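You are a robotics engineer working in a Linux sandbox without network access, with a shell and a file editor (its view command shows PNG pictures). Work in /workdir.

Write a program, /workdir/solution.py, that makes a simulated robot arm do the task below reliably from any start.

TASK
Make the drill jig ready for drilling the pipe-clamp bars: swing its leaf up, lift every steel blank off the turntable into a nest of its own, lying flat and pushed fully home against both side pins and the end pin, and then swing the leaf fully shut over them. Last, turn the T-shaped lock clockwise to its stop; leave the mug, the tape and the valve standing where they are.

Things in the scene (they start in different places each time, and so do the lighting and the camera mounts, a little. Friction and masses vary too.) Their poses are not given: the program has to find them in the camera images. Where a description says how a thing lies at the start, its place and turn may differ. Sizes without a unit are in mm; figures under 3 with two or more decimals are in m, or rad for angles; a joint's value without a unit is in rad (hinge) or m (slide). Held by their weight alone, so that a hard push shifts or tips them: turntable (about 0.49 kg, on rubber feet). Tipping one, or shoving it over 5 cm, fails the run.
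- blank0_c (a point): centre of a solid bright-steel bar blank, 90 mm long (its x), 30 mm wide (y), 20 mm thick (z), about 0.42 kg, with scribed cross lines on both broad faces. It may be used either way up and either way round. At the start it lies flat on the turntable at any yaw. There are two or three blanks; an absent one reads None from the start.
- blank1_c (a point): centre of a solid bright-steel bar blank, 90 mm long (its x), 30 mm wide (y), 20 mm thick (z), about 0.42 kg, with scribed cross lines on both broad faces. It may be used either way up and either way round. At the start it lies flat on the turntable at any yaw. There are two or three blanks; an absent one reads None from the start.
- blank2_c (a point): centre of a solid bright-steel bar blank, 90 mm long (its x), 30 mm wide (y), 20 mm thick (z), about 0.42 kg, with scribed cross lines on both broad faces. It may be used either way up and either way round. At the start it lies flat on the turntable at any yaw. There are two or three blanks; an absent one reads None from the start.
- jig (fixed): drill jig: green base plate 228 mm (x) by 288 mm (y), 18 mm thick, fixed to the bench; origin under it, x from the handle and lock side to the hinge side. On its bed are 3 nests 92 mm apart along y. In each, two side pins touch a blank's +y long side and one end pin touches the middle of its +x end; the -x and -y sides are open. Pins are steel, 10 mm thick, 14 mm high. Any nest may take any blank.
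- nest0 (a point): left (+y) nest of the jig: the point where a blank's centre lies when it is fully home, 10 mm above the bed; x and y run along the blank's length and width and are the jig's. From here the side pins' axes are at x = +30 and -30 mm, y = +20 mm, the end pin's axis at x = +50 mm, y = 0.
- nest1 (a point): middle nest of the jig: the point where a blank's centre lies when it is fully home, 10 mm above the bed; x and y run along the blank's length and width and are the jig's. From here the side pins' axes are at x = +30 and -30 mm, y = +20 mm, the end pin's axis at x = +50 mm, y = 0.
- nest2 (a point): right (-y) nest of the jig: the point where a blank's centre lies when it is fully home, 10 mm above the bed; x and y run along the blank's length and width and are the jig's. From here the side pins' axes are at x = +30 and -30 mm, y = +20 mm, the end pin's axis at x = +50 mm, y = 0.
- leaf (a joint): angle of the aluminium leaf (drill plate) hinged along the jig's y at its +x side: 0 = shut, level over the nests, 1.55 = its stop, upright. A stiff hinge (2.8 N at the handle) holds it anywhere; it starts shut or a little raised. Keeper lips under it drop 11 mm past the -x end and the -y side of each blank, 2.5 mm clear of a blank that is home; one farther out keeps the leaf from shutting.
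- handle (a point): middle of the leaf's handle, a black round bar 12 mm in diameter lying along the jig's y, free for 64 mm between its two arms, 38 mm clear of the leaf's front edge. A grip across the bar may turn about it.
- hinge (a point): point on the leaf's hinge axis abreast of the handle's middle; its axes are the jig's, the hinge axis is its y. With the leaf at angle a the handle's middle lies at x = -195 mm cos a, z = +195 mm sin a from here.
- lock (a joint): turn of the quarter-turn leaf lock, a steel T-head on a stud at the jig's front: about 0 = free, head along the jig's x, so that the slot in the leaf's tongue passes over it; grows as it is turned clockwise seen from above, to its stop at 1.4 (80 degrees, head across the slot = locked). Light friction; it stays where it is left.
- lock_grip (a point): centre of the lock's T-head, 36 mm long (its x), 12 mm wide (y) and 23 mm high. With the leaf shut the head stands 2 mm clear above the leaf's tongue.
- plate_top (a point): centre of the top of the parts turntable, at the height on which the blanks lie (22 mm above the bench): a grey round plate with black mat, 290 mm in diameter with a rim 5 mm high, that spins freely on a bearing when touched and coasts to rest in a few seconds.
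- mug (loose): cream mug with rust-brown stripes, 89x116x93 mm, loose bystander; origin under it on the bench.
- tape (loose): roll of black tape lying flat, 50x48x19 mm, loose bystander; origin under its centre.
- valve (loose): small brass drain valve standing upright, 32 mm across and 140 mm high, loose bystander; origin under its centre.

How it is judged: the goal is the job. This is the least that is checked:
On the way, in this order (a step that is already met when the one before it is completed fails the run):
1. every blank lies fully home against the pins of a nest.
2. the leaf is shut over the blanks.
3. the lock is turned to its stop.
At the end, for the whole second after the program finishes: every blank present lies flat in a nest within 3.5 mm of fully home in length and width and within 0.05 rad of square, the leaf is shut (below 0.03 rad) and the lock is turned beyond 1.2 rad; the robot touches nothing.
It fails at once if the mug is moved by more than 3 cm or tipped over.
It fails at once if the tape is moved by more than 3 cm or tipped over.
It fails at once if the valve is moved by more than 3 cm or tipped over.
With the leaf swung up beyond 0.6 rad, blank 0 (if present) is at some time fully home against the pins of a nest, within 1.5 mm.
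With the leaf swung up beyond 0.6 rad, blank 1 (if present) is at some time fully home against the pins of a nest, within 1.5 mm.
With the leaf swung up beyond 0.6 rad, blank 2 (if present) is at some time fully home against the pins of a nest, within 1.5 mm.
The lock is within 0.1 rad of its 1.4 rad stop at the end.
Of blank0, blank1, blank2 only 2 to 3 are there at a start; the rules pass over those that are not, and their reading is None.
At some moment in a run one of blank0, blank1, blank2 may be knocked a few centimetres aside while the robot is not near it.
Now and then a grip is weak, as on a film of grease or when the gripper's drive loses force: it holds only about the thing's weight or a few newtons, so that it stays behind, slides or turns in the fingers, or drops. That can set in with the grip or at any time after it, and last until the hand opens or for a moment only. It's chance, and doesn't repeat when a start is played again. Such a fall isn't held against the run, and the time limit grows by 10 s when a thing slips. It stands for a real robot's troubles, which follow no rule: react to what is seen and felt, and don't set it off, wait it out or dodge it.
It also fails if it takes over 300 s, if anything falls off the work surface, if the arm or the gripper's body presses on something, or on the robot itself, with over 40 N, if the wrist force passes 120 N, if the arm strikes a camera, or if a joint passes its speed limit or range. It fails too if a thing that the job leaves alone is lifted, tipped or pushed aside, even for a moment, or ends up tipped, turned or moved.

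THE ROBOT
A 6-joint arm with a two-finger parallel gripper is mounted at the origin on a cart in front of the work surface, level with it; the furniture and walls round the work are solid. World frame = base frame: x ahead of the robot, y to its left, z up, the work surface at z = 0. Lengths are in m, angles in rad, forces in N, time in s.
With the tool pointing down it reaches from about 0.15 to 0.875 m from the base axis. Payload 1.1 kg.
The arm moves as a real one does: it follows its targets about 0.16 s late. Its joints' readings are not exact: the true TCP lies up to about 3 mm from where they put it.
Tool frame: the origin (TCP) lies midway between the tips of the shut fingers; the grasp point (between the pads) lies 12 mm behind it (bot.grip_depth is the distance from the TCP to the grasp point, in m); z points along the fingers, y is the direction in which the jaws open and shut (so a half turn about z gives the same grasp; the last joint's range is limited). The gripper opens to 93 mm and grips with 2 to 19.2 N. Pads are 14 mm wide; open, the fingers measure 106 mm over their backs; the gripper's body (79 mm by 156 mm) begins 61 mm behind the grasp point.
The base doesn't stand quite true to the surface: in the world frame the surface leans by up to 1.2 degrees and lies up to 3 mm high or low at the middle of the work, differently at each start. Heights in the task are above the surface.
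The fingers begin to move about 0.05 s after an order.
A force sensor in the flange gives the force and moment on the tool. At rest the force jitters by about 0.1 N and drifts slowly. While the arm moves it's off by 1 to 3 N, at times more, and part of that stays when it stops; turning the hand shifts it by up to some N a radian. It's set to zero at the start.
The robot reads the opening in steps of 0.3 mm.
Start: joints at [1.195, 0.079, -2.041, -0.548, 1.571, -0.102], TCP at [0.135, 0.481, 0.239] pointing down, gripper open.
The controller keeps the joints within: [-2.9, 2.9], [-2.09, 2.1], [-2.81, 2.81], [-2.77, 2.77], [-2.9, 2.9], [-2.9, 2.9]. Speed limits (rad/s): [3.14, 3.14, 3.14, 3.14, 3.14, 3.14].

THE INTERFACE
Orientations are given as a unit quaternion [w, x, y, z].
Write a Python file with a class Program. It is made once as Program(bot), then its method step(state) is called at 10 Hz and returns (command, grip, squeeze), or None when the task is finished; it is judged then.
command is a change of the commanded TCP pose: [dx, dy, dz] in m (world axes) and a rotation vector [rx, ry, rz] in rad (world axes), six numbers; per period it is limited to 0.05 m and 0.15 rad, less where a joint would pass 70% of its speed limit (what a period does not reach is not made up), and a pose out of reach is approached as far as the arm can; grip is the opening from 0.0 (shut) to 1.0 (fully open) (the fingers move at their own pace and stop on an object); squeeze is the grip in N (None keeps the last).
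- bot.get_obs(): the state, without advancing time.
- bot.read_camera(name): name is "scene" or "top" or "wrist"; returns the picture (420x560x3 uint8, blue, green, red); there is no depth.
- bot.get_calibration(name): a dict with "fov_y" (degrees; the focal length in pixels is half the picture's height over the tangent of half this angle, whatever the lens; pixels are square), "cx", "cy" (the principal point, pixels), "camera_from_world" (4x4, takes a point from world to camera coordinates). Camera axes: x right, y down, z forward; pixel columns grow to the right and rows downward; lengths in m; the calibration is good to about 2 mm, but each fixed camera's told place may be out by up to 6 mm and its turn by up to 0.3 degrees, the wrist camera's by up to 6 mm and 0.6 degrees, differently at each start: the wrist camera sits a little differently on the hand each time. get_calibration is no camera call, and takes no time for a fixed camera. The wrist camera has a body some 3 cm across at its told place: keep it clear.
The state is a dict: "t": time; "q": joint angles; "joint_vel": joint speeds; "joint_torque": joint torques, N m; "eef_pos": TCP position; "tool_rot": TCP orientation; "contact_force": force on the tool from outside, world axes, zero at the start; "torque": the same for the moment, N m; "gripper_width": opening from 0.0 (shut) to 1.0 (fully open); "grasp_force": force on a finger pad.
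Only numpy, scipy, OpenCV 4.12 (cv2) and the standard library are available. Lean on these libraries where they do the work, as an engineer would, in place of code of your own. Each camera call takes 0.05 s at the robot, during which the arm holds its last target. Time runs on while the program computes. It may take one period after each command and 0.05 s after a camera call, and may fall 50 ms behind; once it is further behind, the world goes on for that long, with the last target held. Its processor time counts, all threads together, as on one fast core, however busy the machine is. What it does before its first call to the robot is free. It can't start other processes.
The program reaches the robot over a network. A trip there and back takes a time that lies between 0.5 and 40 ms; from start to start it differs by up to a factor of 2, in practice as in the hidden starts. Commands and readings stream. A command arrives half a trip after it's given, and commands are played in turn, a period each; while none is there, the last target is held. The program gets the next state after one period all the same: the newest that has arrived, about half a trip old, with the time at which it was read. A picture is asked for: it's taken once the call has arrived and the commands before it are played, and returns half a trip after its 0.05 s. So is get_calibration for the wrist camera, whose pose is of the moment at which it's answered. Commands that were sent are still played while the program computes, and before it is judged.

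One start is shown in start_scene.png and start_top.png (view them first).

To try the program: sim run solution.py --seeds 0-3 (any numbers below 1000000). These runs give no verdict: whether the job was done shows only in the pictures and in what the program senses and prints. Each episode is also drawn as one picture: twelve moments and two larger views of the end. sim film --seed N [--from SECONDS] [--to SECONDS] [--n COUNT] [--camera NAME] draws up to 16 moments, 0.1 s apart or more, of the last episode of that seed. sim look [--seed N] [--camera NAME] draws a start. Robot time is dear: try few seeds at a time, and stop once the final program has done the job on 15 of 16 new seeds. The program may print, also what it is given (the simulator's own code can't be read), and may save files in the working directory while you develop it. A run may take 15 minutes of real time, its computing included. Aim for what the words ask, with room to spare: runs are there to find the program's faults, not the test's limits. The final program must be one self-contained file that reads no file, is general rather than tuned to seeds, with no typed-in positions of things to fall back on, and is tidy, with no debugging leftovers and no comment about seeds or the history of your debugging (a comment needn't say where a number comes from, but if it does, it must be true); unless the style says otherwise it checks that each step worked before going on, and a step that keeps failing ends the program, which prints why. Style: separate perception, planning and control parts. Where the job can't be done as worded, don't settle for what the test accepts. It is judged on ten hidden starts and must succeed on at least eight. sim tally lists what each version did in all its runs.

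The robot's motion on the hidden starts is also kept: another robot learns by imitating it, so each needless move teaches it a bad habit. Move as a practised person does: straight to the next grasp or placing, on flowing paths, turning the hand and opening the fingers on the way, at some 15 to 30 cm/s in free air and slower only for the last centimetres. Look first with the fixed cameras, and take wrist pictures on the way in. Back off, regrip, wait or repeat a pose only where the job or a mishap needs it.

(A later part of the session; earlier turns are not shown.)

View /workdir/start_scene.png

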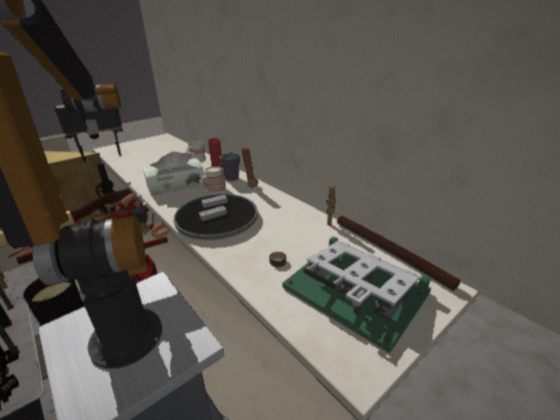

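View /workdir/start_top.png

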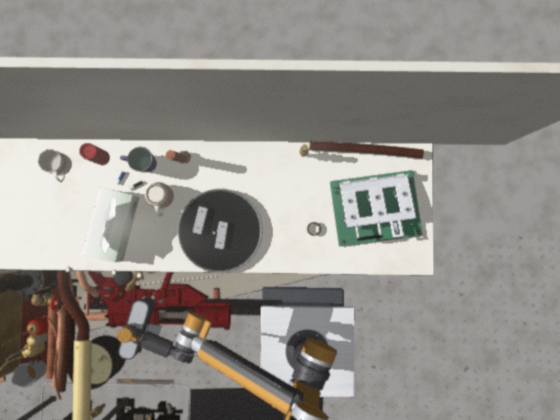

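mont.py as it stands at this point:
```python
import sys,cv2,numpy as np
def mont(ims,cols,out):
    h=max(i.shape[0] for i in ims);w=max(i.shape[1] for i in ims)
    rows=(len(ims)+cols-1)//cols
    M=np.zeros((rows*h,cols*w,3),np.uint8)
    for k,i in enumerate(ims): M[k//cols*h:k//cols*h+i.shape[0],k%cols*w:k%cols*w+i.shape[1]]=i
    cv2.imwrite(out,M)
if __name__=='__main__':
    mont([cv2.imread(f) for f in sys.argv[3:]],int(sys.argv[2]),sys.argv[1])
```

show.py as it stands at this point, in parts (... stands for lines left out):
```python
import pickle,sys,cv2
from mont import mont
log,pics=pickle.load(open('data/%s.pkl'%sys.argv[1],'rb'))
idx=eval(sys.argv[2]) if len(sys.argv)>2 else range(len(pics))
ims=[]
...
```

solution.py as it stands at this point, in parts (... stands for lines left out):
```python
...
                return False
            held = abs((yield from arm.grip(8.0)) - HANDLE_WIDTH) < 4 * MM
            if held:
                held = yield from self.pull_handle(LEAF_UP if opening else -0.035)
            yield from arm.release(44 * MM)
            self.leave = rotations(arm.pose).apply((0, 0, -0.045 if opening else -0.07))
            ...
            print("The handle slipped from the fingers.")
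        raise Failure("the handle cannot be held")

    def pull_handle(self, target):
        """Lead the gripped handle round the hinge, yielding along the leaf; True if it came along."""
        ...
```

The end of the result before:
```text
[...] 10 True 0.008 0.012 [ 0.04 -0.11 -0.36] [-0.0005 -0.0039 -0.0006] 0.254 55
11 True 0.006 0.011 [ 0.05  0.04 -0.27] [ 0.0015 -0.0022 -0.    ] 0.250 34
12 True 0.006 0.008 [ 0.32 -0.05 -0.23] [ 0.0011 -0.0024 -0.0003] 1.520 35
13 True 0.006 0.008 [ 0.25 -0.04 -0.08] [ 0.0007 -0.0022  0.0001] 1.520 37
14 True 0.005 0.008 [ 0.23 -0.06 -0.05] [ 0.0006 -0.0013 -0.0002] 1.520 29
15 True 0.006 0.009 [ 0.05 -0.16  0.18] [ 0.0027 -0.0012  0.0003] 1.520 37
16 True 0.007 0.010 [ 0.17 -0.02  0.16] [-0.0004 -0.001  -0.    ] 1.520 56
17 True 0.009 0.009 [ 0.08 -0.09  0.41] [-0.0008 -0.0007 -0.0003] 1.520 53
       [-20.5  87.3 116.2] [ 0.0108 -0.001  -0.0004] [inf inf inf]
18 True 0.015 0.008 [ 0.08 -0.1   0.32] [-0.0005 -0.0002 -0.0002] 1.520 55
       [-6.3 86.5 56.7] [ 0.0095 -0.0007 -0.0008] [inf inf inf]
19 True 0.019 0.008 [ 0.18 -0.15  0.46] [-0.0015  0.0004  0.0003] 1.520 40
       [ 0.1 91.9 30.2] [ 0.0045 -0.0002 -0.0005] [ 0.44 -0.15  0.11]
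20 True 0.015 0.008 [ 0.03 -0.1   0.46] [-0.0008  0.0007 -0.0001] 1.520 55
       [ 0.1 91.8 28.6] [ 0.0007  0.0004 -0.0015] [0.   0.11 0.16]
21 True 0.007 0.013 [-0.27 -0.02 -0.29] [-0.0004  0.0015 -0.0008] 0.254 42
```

```bash
cd /workdir; cat > wrap.txt <<'E'


# ---------------- dev logging
import pickle,time,os,sys
np.set_printoptions(precision=2,suppress=True,linewidth=170)
_P=Program;_L=dict(log=[],pics=[]);_t=[0]
def _say(*a):print('%5.1f'%_t[0],*a)
_w=Cameras.wrist
def _wrist(s):
    v=_w(s);_L['pics'].append(dict(im=v.image,hand=v.hand,opening=v.opening,t=_t[0],mount=s.mount,lens=s.lens));return v
Cameras.wrist=_wrist
_f=Cameras.fixed
def _fixed(s,n):
    v=_f(s,n);_L[n]=(v.image,s.bot.get_calibration(n));return v
Cameras.fixed=_fixed
_jo=Jig.observe
def _obs(s,v,b,r=None):
    b0=s.base;ok=_jo(s,v,b,r);d=relative(b0,s.base);_L['pics'][-1].update(jig=s.base,leaf=s.leaf)
    if V and(ok or r):_say(' jig pic',len(_L['pics'])-1,ok,d[:3,3]*1e3,Rotation.from_matrix(d[:3,:3]).as_rotvec()*1e3,'leaf %.3f'%s.leaf)
    return ok
Jig.observe=_obs
_so=Scene.observe
def _sobs(s,v):
    seen=_so(s,v);_L['pics'][-1]['blanks']=[b.place for b in seen];o=[]
    for b in seen:
        i,g=s.pin_gaps(v,b.place);l=relative(s.jig.base,b.place)
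        o.append('n%s%s'%(b.nest,g*1e3) if np.abs(g).max()<.01 else '(%.0f %.0f %.1f y%.2f)'%(*l[:3,3]*1e3,heading(l)))
    _say(' pic',len(_L['pics'])-1,*o,'known',len(s.blanks),'/',s.count);return seen
Scene.observe=_sobs
def _gen(c,n,always=False):
    f=getattr(c,n)
    def g(s,*a,**k):
        t=_t[0];r=yield from f(s,*a,**k)
        if V or (always and r is not True):_say(n,'%.1fs'%(_t[0]-t),r if not isinstance(r,np.ndarray) else 'ok')
        return r
    setattr(c,n,g)
V=VERBOSE
_gen(Arm,'press',1);_gen(_P,'pull_handle',1);_gen(Arm,'grip');_gen(_P,'turn_lock',1);_gen(_P,'search',1)
_ng=Planner.nest_grip
def _ngr(s,i,h):
    if V:_say(' in hand',h[:3,3]*1e3,h[:3,0])
    return _ng(s,i,h)
Planner.nest_grip=_ngr
class Program(_P):
    def step(s,st):
        _t[0]=st['t'];t=time.process_time()
        try:r=super().step(st)
        except Exception:
            import traceback;traceback.print_exc(file=sys.stdout);r=None
        if hasattr(s,'planner') and s.arm:_L['log'].append(dict(st,pose=s.arm.pose,cpu=time.process_time()-t,open=s.arm.opening,room=0))
        if r is None:
            n='r%d'%(time.time()*1000%1e7);_L['scene_']=(s.scene.table,s.scene.wall,s.scene.valve,s.scene.jig.base);pickle.dump(_L,open('data/%s.pkl'%n,'wb'))
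            c=np.array([l['cpu'] for l in _L['log']]);print(n,'cpu',np.sort(c)[-4:],'mount',s.cameras.mount_error*1e3,'leaf %.3f'%s.scene.jig.leaf)
        return r
E
cat > run.sh <<'E'
#!/bin/bash
(cat solution.py; sed "s/VERBOSE/${2:-0}/" wrap.txt; [ -n "$3" ] && cat $3) > dev.py; sim run dev.py --seeds $1
E
chmod +x run.sh; ./run.sh 0 1
```

```text
seed 0: ran (44.56 s, 0.47 s of it while the program computed)
  peaks (forces smoothed over 0.04 s; joint_speed as a share of its limit): {'wrist_N': 23.61, 'joint_speed': 0.54}
  printed:
      3.2  jig pic 1 True [-4.79  0.86 -3.09] [ 6.21  2.13 -4.23] leaf 0.244
      3.6  jig pic 2 True [ 2.15 -0.57 -0.62] [ 7.66 -1.57  1.11] leaf 0.250
      4.9 grip 0.3s 0.01163798324742268
      7.0 pull_handle 2.1s True
      8.7  jig pic 3 True [-1.68  2.63 -0.94] [0.67 3.26 2.22] leaf 1.529
      8.7  pic 3 (23 332 35.2 y1.23) known 3 / 3
      9.1  pic 4 (-131 352 35.8 y-1.08) (-17 434 35.4 y0.41) (22 331 34.6 y1.23) known 3 / 3
     10.2 grip 0.2s 0.02977158505154639
     10.2  in hand [-2.04  0.   -2.65] [ 0.97 -0.    0.25]
     12.5  jig pic 5 True [ 3.47 -1.02  2.98] [ 5.09 -3.13 -0.54] leaf 1.529
     12.5  in hand [-3.14 -0.   -2.48] [0.97 0.   0.23]
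     13.9 press 0.7s True
     14.8  jig pic 6 True [ 0.38 -0.6   0.83] [ 1.04 -0.2  -0.04] leaf 1.529
     14.8  pic 6 n2[0.06 0.13 0.06] known 3 / 3
     16.6  jig pic 7 True [ 0.83  0.79 -3.95] [-0.92  0.28 -0.28] leaf 1.529
     16.6  pic 7 (-21 434 33.2 y0.40) known 3 / 3
     17.1  pic 8 known 3 / 3
     18.2  pic 9 (-137 353 31.5 y-1.09) (-22 433 30.9 y0.40) known 3 / 3
     18.7  pic 10 (-22 432 31.7 y0.40) (-137 352 32.3 y-1.09) known 3 / 3
     19.9 grip 0.2s 0.02977158505154639
     19.9  in hand [-0.86  0.   -2.32] [ 0.97 -0.    0.25]
     21.7  jig pic 11 True [-3.24 -0.35  1.2 ] [ 1.46 -3.44  0.83] leaf 1.529
     21.7  in hand [ 0.45  0.06 -2.47] [0.97 0.   0.23]
     23.0 press 0.6s True
     23.9  jig pic 12 True [ 0.21 -0.23  0.71] [ 0.56  1.   -0.97] leaf 1.529
     23.9  pic 12 n0[-0.08  0.09 -0.01] known 3 / 3
     25.1  jig pic 13 True [-2.2   0.6  -1.87] [-1.16  0.6   1.32] leaf 1.529
     25.1  pic 13 (-15 434 32.9 y0.40) n0[-0.01 -0.8  -0.51] known 3 / 3
     25.6  pic 14 (-17 434 31.2 y0.40) known 3 / 3
     26.7 grip 0.2s 0.02977158505154639
     26.7  in hand [-1.89  0.   -2.59] [ 0.97 -0.    0.25]
     29.0  jig pic 15 True [ 2.88 -0.33  1.76] [ 2.14  1.31 -1.42] leaf 1.529
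     29.0  in hand [-2.48  0.04 -2.6 ] [ 0.97 -0.    0.25]
     31.9 press 2.2s True
     32.7  jig pic 16 True [ 0.53 -0.31  0.67] [-0.22 -0.14 -0.22] leaf 1.529
     32.7  pic 16 n0[ 0.18 -0.23 -0.21] n1[ 0.15 -0.06  0.02] n2[0.1  0.19 0.35] known 3 / 3
     33.5  jig pic 17 True [ 0.47  1.43 -0.47] [ 0.74 -1.09  1.01] leaf 1.529
     33.5  pic 17 n0[ 0.17 -0.24 -0.19] n1[0.17 0.14 0.06] known 3 / 3
     34.2  jig pic 18 True [-0.76  1.54 -0.25] [1.83 0.57 1.26] leaf 1.529
     35.5 grip 0.3s 0.01163798324742268
     37.8 pull_handle 2.3s True
     39.7  jig pic 19 True [ 0.91 -3.75  0.8 ] [-3.39 -2.41 -3.61] leaf 0.004
     40.6 grip 0.2s 0.012179284793814433
     43.2 turn_lock 3.5s None
    r3060350 cpu [0.04 0.04 0.04 0.51] mount [-3.63 -4.42  0.87  2.02  5.2   5.61] leaf 0.004
seed 0 drawn, picture: /workdir/pics/film_14_0.png
1 run
```

View /workdir/pics/film_14_0.png

```bash
cd /workdir; cat > sp.py <<'E'
import pickle,sys,cv2,numpy as np,solution as S
from mont import mont
L=pickle.load(open('data/%s.pkl'%sys.argv[1],'rb'));P=L['pics'];ims=[]
for i in (eval(sys.argv[2]) if len(sys.argv)>2 else range(len(P))):
    p=P[i];v=S.WristView(p['im'],p['lens'],p['hand'],p['mount'],p['opening']);im=p['im'].copy()
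    def pts(Q,c):
        for u in np.clip(v.project(Q),-50,700):cv2.circle(im,tuple(np.round(u*16).astype(int)),12,c,-1,cv2.LINE_AA,4)
    for b in p.get('blanks',[]):pts(S.apply(b,S.BLANK_OUTLINE[:,0]),(0,0,255))
    if 'jig' in p:pts(S.apply(p['jig'],np.vstack([S.PLATE_OUTLINE[:,0],S.PINS+[0,0,.007],S.LOCK+[0,0,.0115]])),(255,0,255));pts(S.apply(p['jig']@S.frame(S.HINGE,(0,p['leaf'],0)),np.vstack([S.BUSHINGS,S.HANDLE])),(0,255,255))
    cv2.putText(im,'%d t%.1f'%(i,p['t']),(5,410),0,.6,(0,255,255),1);ims.append(im)
mont(ims,4 if len(ims)>9 else 3,'m1.png')
E
cat > tr.py <<'E'
import pickle,sys,numpy as np,cv2
np.set_printoptions(precision=1,suppress=True,linewidth=170)
L=pickle.load(open('data/%s.pkl'%sys.argv[1],'rb'));J=L['scene_'][3];lg=L['log']
if len(sys.argv)>2:
    for l in lg:
        if float(sys.argv[2])<=l['t']<=float(sys.argv[3]):print('%.2f'%l['t'],(l['pose'][:3]-J[:3,3])@J[:3,:3]*1e3,(l['eef_pos']-J[:3,3])@J[:3,:3]*1e3,'yaw %.2f'%l['pose'][3],l['contact_force']@J[:3,:3],(l['torque']*100),'w %.1f g %.1f'%(l['gripper_width']*93,l['grasp_force']))
else:
    t=np.array([l['t'] for l in lg]);p=np.array([l['eef_pos'] for l in lg]);v=np.linalg.norm(np.diff(p,axis=0),axis=1)/np.maximum(np.diff(t),.01)
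    im=np.full((1200,1800,3),255,np.uint8);X=(t/t[-1]*1800)
    def pl(x,y,c):cv2.polylines(im,[np.c_[x,y].astype(np.int32)],0,c,1,cv2.LINE_AA)
    for k in range(4):pl([0,1800],[400-k*100]*2,(200,200,200))
    for s in range(0,int(t[-1]),2):cv2.putText(im,str(s),(int(s/t[-1]*1800),415),0,.4,(0,0,0))
    pl(X[1:],400-v*1000,(255,0,0));pl(X,400-p[:,2]*1000,(0,150,0));pl(X,[400-l['gripper_width']*93 for l in lg],(0,0,255))
    pl(900-p[:,1]*1600,1150-(p[:,0]-.28)*1600,(255,0,0));pl(900-p[:,1]*1600,800-p[:,2]*1600,(0,150,0));cv2.imwrite('m2.png',im)
E
python3 sp.py r3060350; python3 tr.py r3060350;python3 tr.py r3060350 13 14.6;python3 tr.py r3060350 29.3 32.3; python3 tr.py r3060350 36.8 38.2;python3 tr.py r3060350 40.2 43
```

View /workdir/m1.png

View /workdir/m2.png

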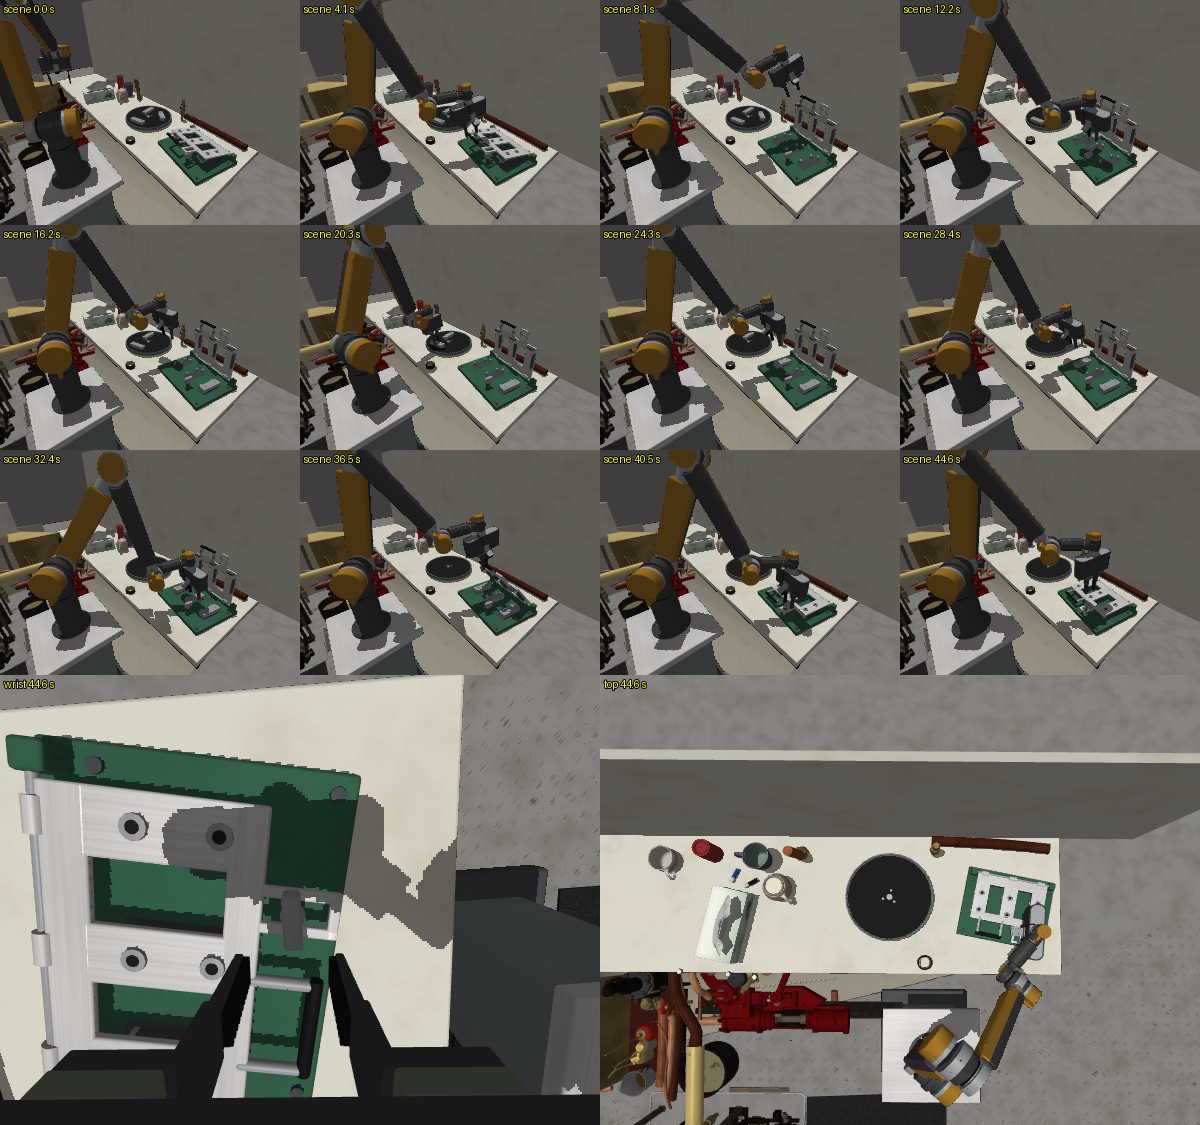

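```text
13.01 [ -0.1 -94.7  31.2] [ -0.5 -92.9  46.8] yaw -0.20 [ 11.4 -10.3  -1.3] [-31.4  -5.1 -20.1] w 29.8 g 19.2
13.11 [ -0.1 -94.7  28.7] [ -0.2 -93.4  40. ] yaw -0.20 [10.7 -9.2 -1.7] [-31.8  -2.7 -20.6] w 29.8 g 19.2
13.21 [  1.6 -92.7  28. ] [ -0.  -93.7  35. ] yaw -0.20 [ 11.  -10.   -1.3] [-33.5  -3.7 -21.2] w 29.8 g 19.2
13.31 [  3.3 -90.7  27.3] [  0.  -93.9  31.4] yaw -0.20 [ 10.7 -10.   -1.7] [-32.8  -1.4 -20.2] w 29.8 g 19.2
13.41 [  4.9 -88.7  26.6] [  0.5 -93.8  29.5] yaw -0.20 [ 10.1 -10.   -1.4] [-33.7   0.6 -20. ] w 29.8 g 19.2
13.51 [  5.2 -88.   26.4] [  2.1 -92.3  28.8] yaw -0.20 [10.1 -9.5 -1.2] [-32.6  -1.6 -20.6] w 29.8 g 19.2
13.61 [  5.5 -87.8  26.1] [  3.5 -91.7  28.4] yaw -0.20 [  9.6 -15.1  -1.3] [-123.5   35.4  -25. ] w 29.8 g 19.2
13.71 [  5.6 -87.9  26. ] [  4.3 -91.6  28.2] yaw -0.20 [  6.8 -17.6   0.7] [-148.8   82.9  -27.6] w 29.8 g 19.2
13.81 [  5.5 -87.9  26.1] [  4.3 -91.6  28.1] yaw -0.20 [  3.9 -17.4   3.2] [-136.   115.4  -21.8] w 29.8 g 19.2
13.91 [  5.5 -87.9  26.1] [  4.3 -91.7  28.1] yaw -0.20 [  2.5 -16.8   5.1] [-120.8  132.3  -17.3] w 29.8 g 19.2
14.01 [  5.5 -87.9  26.1] [  5.3 -90.2  28.3] yaw -0.20 [10.4 -9.4  3. ] [-28.8 -21.2 -20. ] w 33.0 g 0.0
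14.11 [  4.7 -87.9  29.5] [  6.9 -88.1  28.6] yaw -0.20 [10.5 -9.6  3.2] [-34.9 -19.4 -21. ] w 49.0 g 0.0
14.21 [  2.1 -87.8  39.7] [  7.1 -87.4  28.3] yaw -0.20 [10.6 -9.8  3.2] [-35.4 -19.1 -21.4] w 51.7 g 0.0
14.31 [ -1.9 -87.8  55.6] [  6.2 -87.   28.2] yaw -0.20 [10.6 -9.8  2.5] [-36.  -19.  -21.1] w 52.0 g 0.0
14.41 [ -6.  -87.8  72.1] [  4.2 -86.   33.3] yaw -0.20 [11.6 -9.9  2.1] [-36.5 -20.7 -22.1] w 52.0 g 0.0
14.51 [-10.2 -87.8  88.5] [  1.2 -86.2  45.5] yaw -0.20 [10.8 -9.4  3.5] [-35.8 -19.1 -20.9] w 52.0 g 0.0
29.38 [-2.  -2.8 33.6] [-3.  -0.9 53.9] yaw -0.20 [ 10.2 -10.1  -1.1] [-33.3  -4.  -21. ] w 29.5 g 19.2
29.48 [-2.  -2.8 29.3] [-2.5 -1.3 44.8] yaw -0.20 [11.1 -9.3 -1.4] [-32.8  -5.9 -20.7] w 29.5 g 19.2
29.57 [-2.  -2.9 26.9] [-2.2 -1.5 38. ] yaw -0.20 [10.  -9.6 -1.3] [-31.1  -3.8 -20.3] w 29.5 g 19.2
29.68 [-0.4 -0.9 26.2] [-2.  -1.7 33. ] yaw -0.20 [10.6 -9.6 -1.4] [-32.1  -6.  -20.9] w 29.5 g 19.2
29.77 [ 1.3  1.1 26.6] [-0.7 -2.2 31. ] yaw -0.20 [ 7.9 -8.3  8.3] [-17.7  -6.6 -18. ] w 29.5 g 19.2
29.88 [ 3.   3.1 27.3] [ 1.3 -2.8 31. ] yaw -0.20 [ 7.5 -9.  11.8] [-21.4  -6.3 -19.3] w 29.5 g 19.2
29.98 [ 3.2  3.6 27.8] [ 2.8 -2.2 31. ] yaw -0.20 [  8.8 -10.4   9.2] [-47.5  -8.4 -25.4] w 29.5 g 19.2
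30.07 [ 3.   3.9 28.8] [ 3.4 -1.5 30.9] yaw -0.20 [  0.8 -13.5  16.7] [-61.2 106.9 -35.4] w 29.5 g 19.2
30.18 [ 2.8  4.  30. ] [ 3.5 -1.3 30.9] yaw -0.20 [ -1.6 -14.7  19.1] [-75.1 141.6 -43.6] w 29.5 g 19.2
30.27 [ 2.7  4.2 30.8] [ 3.4 -0.9 31. ] yaw -0.20 [  2.9 -14.6  12.9] [-89.2  93.1 -49.1] w 29.5 g 19.2
30.38 [ 3.   4.5 31. ] [ 3.3  0.3 31. ] yaw -0.20 [  6.4 -12.6   5.9] [-72.5  57.3 -37.8] w 29.5 g 19.2
30.48 [ 3.3  4.6 30.4] [ 3.2  0.5 31.1] yaw -0.20 [ 11.4 -15.9  -0.6] [-139.5    8.1  -31.7] w 29.5 g 19.2
30.57 [ 3.7  4.5 29.7] [ 3.2  0.6 31.2] yaw -0.20 [ 11.8 -17.   -1.1] [-156.8    7.7  -34.3] w 29.5 g 19.2
30.68 [ 4.1  4.5 29. ] [ 3.2  0.6 31.3] yaw -0.20 [ 11.8 -17.3  -0.7] [-165.1    7.4  -36. ] w 29.5 g 19.2
30.77 [ 4.4  4.4 28.4] [ 3.2  0.6 31.2] yaw -0.20 [  9.9 -16.5  -0.2] [-151.5   38.5  -33.8] w 29.5 g 19.2
30.88 [ 4.4  4.5 28.7] [ 3.3  0.6 31. ] yaw -0.20 [  4.1 -15.6   7.1] [-109.4  100.3  -26.7] w 29.5 g 19.2
30.98 [ 4.1  4.7 29.5] [ 3.4  0.5 31. ] yaw -0.20 [ -1.3 -14.6  13. ] [-68.9 154.5 -20. ] w 29.5 g 19.2
31.07 [ 3.8  4.8 30.3] [ 3.4  0.5 30.9] yaw -0.20 [ -1.8 -14.3  13.6] [-62.  163.3 -18.7] w 29.5 g 19.2
31.18 [ 3.6  5.1 31.1] [ 3.4  0.5 30.9] yaw -0.20 [ -1.7 -13.9  13.5] [-62.7 163.3 -17.5] w 29.5 g 19.2
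31.27 [ 3.5  5.1 31.4] [ 3.4  0.6 31. ] yaw -0.20 [  3.3 -15.6   7.4] [-107.5  112.4  -25.4] w 29.5 g 19.2
31.38 [ 3.8  5.  30.8] [ 3.3  0.6 31.1] yaw -0.20 [  9.4 -17.6   0.3] [-160.2   46.   -34.2] w 29.5 g 19.2
31.48 [ 4.1  4.9 30.1] [ 3.2  0.6 31.2] yaw -0.20 [ 10.9 -18.   -1.6] [-177.6   30.1  -36.9] w 29.5 g 19.2
31.57 [ 4.5  4.7 29.4] [ 3.2  0.6 31.2] yaw -0.20 [ 10.7 -18.4  -1.5] [-177.9   29.7  -36. ] w 29.5 g 19.2
31.68 [ 4.7  4.6 28.8] [ 3.2  0.6 31.2] yaw -0.20 [  9.6 -17.7  -1.2] [-168.2   47.1  -34.4] w 29.5 g 19.2
31.77 [ 4.7  4.5 29. ] [ 3.3  0.6 31. ] yaw -0.20 [  4.3 -16.4   5.6] [-123.1  105.1  -27.6] w 29.5 g 19.2
31.88 [ 4.7  4.5 29. ] [ 3.4  0.6 31. ] yaw -0.20 [ -0.9 -15.   11.8] [-80.4 162.3 -22.4] w 29.5 g 19.2
31.98 [ 4.7  4.5 29. ] [ 4.2  1.8 31. ] yaw -0.20 [ 9.5 -9.1  2.8] [-27.  -18.9 -19. ] w 33.0 g 0.0
32.08 [ 3.9  4.5 32.4] [ 5.6  3.5 31.1] yaw -0.20 [10.9 -9.5  3.3] [-35.2 -21.4 -20.9] w 49.0 g 0.0
32.17 [ 1.3  4.5 42.6] [ 5.7  4.3 30.7] yaw -0.20 [10.4 -9.9  3.3] [-36.4 -19.5 -21.4] w 51.7 g 0.0
32.27 [-2.7  4.5 58.5] [ 5.2  4.7 30.9] yaw -0.20 [ 10.8 -10.    2.1] [-36.  -20.8 -21.3] w 52.0 g 0.0
36.88 [-95.4  48.7  66.7] [-76.7  46.9 117.9] yaw 1.37 [-5.4 -6.8  4.1] [-88.4  77.2 -12.5] w 11.6 g 8.0
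36.98 [-97.4  48.7  53.6] [-85.   46.6  99.1] yaw 1.37 [-5.  -6.5  3.9] [-102.2   97.6  -13.6] w 11.6 g 8.0
37.08 [-98.4  48.7  43.6] [-91.2  46.3  80.9] yaw 1.37 [-5.4 -8.8  3.7] [-118.3   95.5  -15.2] w 11.6 g 8.0
37.17 [-98.8  48.8  36.1] [-94.9  46.1  65.3] yaw 1.37 [-4.7 -9.7  2.4] [-135.7   90.1  -15.8] w 11.6 g 8.0
37.27 [-98.9  48.8  30.5] [-97.   46.   52.9] yaw 1.37 [-4.4 -9.9  2.1] [-144.2   92.   -16.5] w 11.6 g 8.0
37.38 [-98.9  48.8  26.2] [-98.1  45.9  43.5] yaw 1.37 [-3.9 -9.8  2.3] [-149.4   94.2  -17.1] w 11.6 g 8.0
37.48 [-98.9  48.8  23.4] [-98.6  45.9  36.4] yaw 1.37 [ -2.9 -10.8   1. ] [-161.4   68.8  -21.3] w 11.6 g 8.0
37.58 [-98.9  48.8  23.4] [-98.9  45.9  31.1] yaw 1.37 [-2.1 -9.9  1.2] [-149.8   54.1  -20. ] w 11.6 g 8.0
37.67 [-98.9  48.8  23.4] [-99.   45.9  27.3] yaw 1.37 [-2.2 -9.7  1.7] [-145.9   51.3  -19.4] w 11.6 g 8.0
37.77 [-98.9  48.8  23.4] [-98.9  45.9  25.8] yaw 1.37 [-9.9 -6.7 12.2] [-81.2 149.4 -10.2] w 11.6 g 8.0
37.88 [-98.9  48.8  23.4] [-98.4  48.   25.5] yaw 1.37 [-1.   1.   1.4] [8.2 7.5 1.8] w 15.2 g 0.0
37.98 [-99.4  48.8  26.9] [-98.6  49.   24.6] yaw 1.37 [-0.7  0.   0.1] [1.7 9.7 1.2] w 37.1 g 0.0
38.08 [-100.9   48.8   37.3] [-98.6  49.4  24.3] yaw 1.37 [-1.2  0.4  0.3] [ 1.7 10.8  0.3] w 43.0 g 0.0
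38.17 [-103.5   48.7   54.6] [-99.2  49.6  24.9] yaw 1.37 [-0.8 -0.4  0. ] [0.  8.9 1.1] w 43.8 g 0.0
40.24 [-77. -46.  57.] [-76.5 -45.   66.9] yaw -0.20 [ 10.6 -10.1   0.7] [-43.6 -30.8 -12.8] w 36.0 g 0.0
40.34 [-77. -46.  57.] [-76.6 -45.2  62. ] yaw -0.20 [10.9 -9.8  0.3] [-40.7 -30.8 -13.6] w 36.0 g 0.0
40.44 [-77. -46.  57.] [-76.8 -45.3  59. ] yaw -0.20 [10.5 -9.5  0.4] [-39.5 -28.7 -12.7] w 36.0 g 0.0
40.54 [-77. -46.  57.] [-76.8 -45.3  58. ] yaw -0.20 [10.6 -9.5  0.6] [-39.6 -30.5 -12.7] w 32.7 g 0.0
40.64 [-77. -46.  57.] [-76.8 -46.3  58.1] yaw -0.23 [ 14.7 -15.   -4.5] [-113.7  -75.9  -16.4] w 12.2 g 14.9
40.74 [-77. -46.  57.] [-76.8 -46.3  58. ] yaw -0.32 [ 12.2 -12.5  -0.1] [-91.3 -44.6 -15.4] w 12.2 g 14.7
40.84 [-77. -46.  57.] [-76.7 -46.3  58. ] yaw -0.45 [ 14.6 -14.6  -4.2] [-140.8  -88.4   -6.9] w 11.9 g 14.8
40.94 [-77. -46.  57.] [-76.7 -46.3  58. ] yaw -0.59 [ 13.9 -15.4  -2.9] [-138.9  -72.2   -6.9] w 11.9 g 14.8
41.04 [-77. -46.  57.] [-76.7 -46.3  58. ] yaw -0.72 [ 14.2 -16.9  -3.4] [-154.2  -74.6   -9.3] w 11.9 g 14.8
41.14 [-77. -46.  57.] [-76.8 -46.4  58. ] yaw -0.86 [ 14.3 -18.2  -4.3] [-165.5  -77.9  -10.3] w 11.9 g 14.8
41.24 [-77. -46.  57.] [-76.8 -46.5  58. ] yaw -0.99 [ 14.8 -20.3  -4.3] [-173.6  -77.1  -10.7] w 11.9 g 14.8
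41.34 [-77. -46.  57.] [-76.8 -46.5  58. ] yaw -1.13 [ 14.1 -20.7  -4.8] [-177.9  -74.7  -11.6] w 11.9 g 14.8
41.44 [-77. -46.  57.] [-76.9 -46.6  58. ] yaw -1.26 [ 11.8 -22.1  -3.8] [-164.7  -47.9  -12.3] w 11.9 g 14.9
41.54 [-77. -46.  57.] [-76.9 -46.6  58. ] yaw -1.38 [ 10.4 -23.2  -1.7] [-162.4  -37.4  -12.5] w 11.9 g 14.9
41.64 [-77. -46.  57.] [-76.9 -46.7  58. ] yaw -1.47 [  8.2 -24.   -1.7] [-159.2  -21.1  -13.3] w 11.9 g 14.9
41.74 [-77. -46.  57.] [-77.  -46.7  58. ] yaw -1.53 [  7.4 -23.8  -0.6] [-151.5   -5.3  -13.9] w 11.9 g 14.9
41.84 [-77. -46.  57.] [-77.  -46.7  58. ] yaw -1.59 [  4.5 -25.    0. ] [-146.5    8.7  -14.5] w 11.9 g 14.9
41.94 [-77. -46.  57.] [-77.1 -46.8  58. ] yaw -1.62 [  4.1 -25.    1.3] [-140.4   19.1  -13.6] w 11.9 g 14.9
42.04 [-77. -46.  57.] [-77.1 -46.8  58. ] yaw -1.65 [  3.1 -24.6   1.6] [-134.6   29.5  -13.5] w 11.9 g 14.9
42.14 [-77. -46.  57.] [-77.1 -46.8  58. ] yaw -1.65 [  2.1 -24.4   2.2] [-130.9   35.6  -14. ] w 11.9 g 14.9
42.24 [-77. -46.  57.] [-77.1 -46.7  58. ] yaw -1.65 [  0.9 -22.2   5.2] [-93.   50.4  15. ] w 11.9 g 15.4
42.34 [-77. -46.  57.] [-77.1 -46.7  58. ] yaw -1.65 [  1.1 -24.4   4.8] [-121.4   40.4   16.4] w 12.2 g 15.7
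42.44 [-77. -46.  57.] [-77.1 -46.7  57.9] yaw -1.65 [  1.3 -25.2   5.2] [-138.5   37.    17.8] w 12.2 g 15.8
42.54 [-77. -46.  57.] [-77.2 -45.3  57.4] yaw -1.65 [  1.6 -20.6  -0.3] [-67.8   6.5 -20.1] w 15.7 g 0.0
42.64 [-77.  -45.9  60.5] [-77.1 -44.5  57.2] yaw -1.65 [  2.3 -21.4   0.1] [-75.    7.5 -20.4] w 32.5 g 0.0
42.74 [-77.  -45.7  71. ] [-77.1 -44.5  57.2] yaw -1.65 [  2.5 -21.4   0.3] [-75.8   7.5 -19.6] w 35.5 g 0.0
42.84 [-76.9 -45.3  88.5] [-77.6 -44.4  57.8] yaw -1.65 [  2.8 -21.    0.3] [-75.5   6.  -20.3] w 36.0 g 0.0
42.94 [-76.9 -44.9 106.6] [-78.3 -44.   63.6] yaw -1.65 [  1.5 -20.9  -1.1] [-76.    9.  -19.7] w 36.0 g 0.0
```

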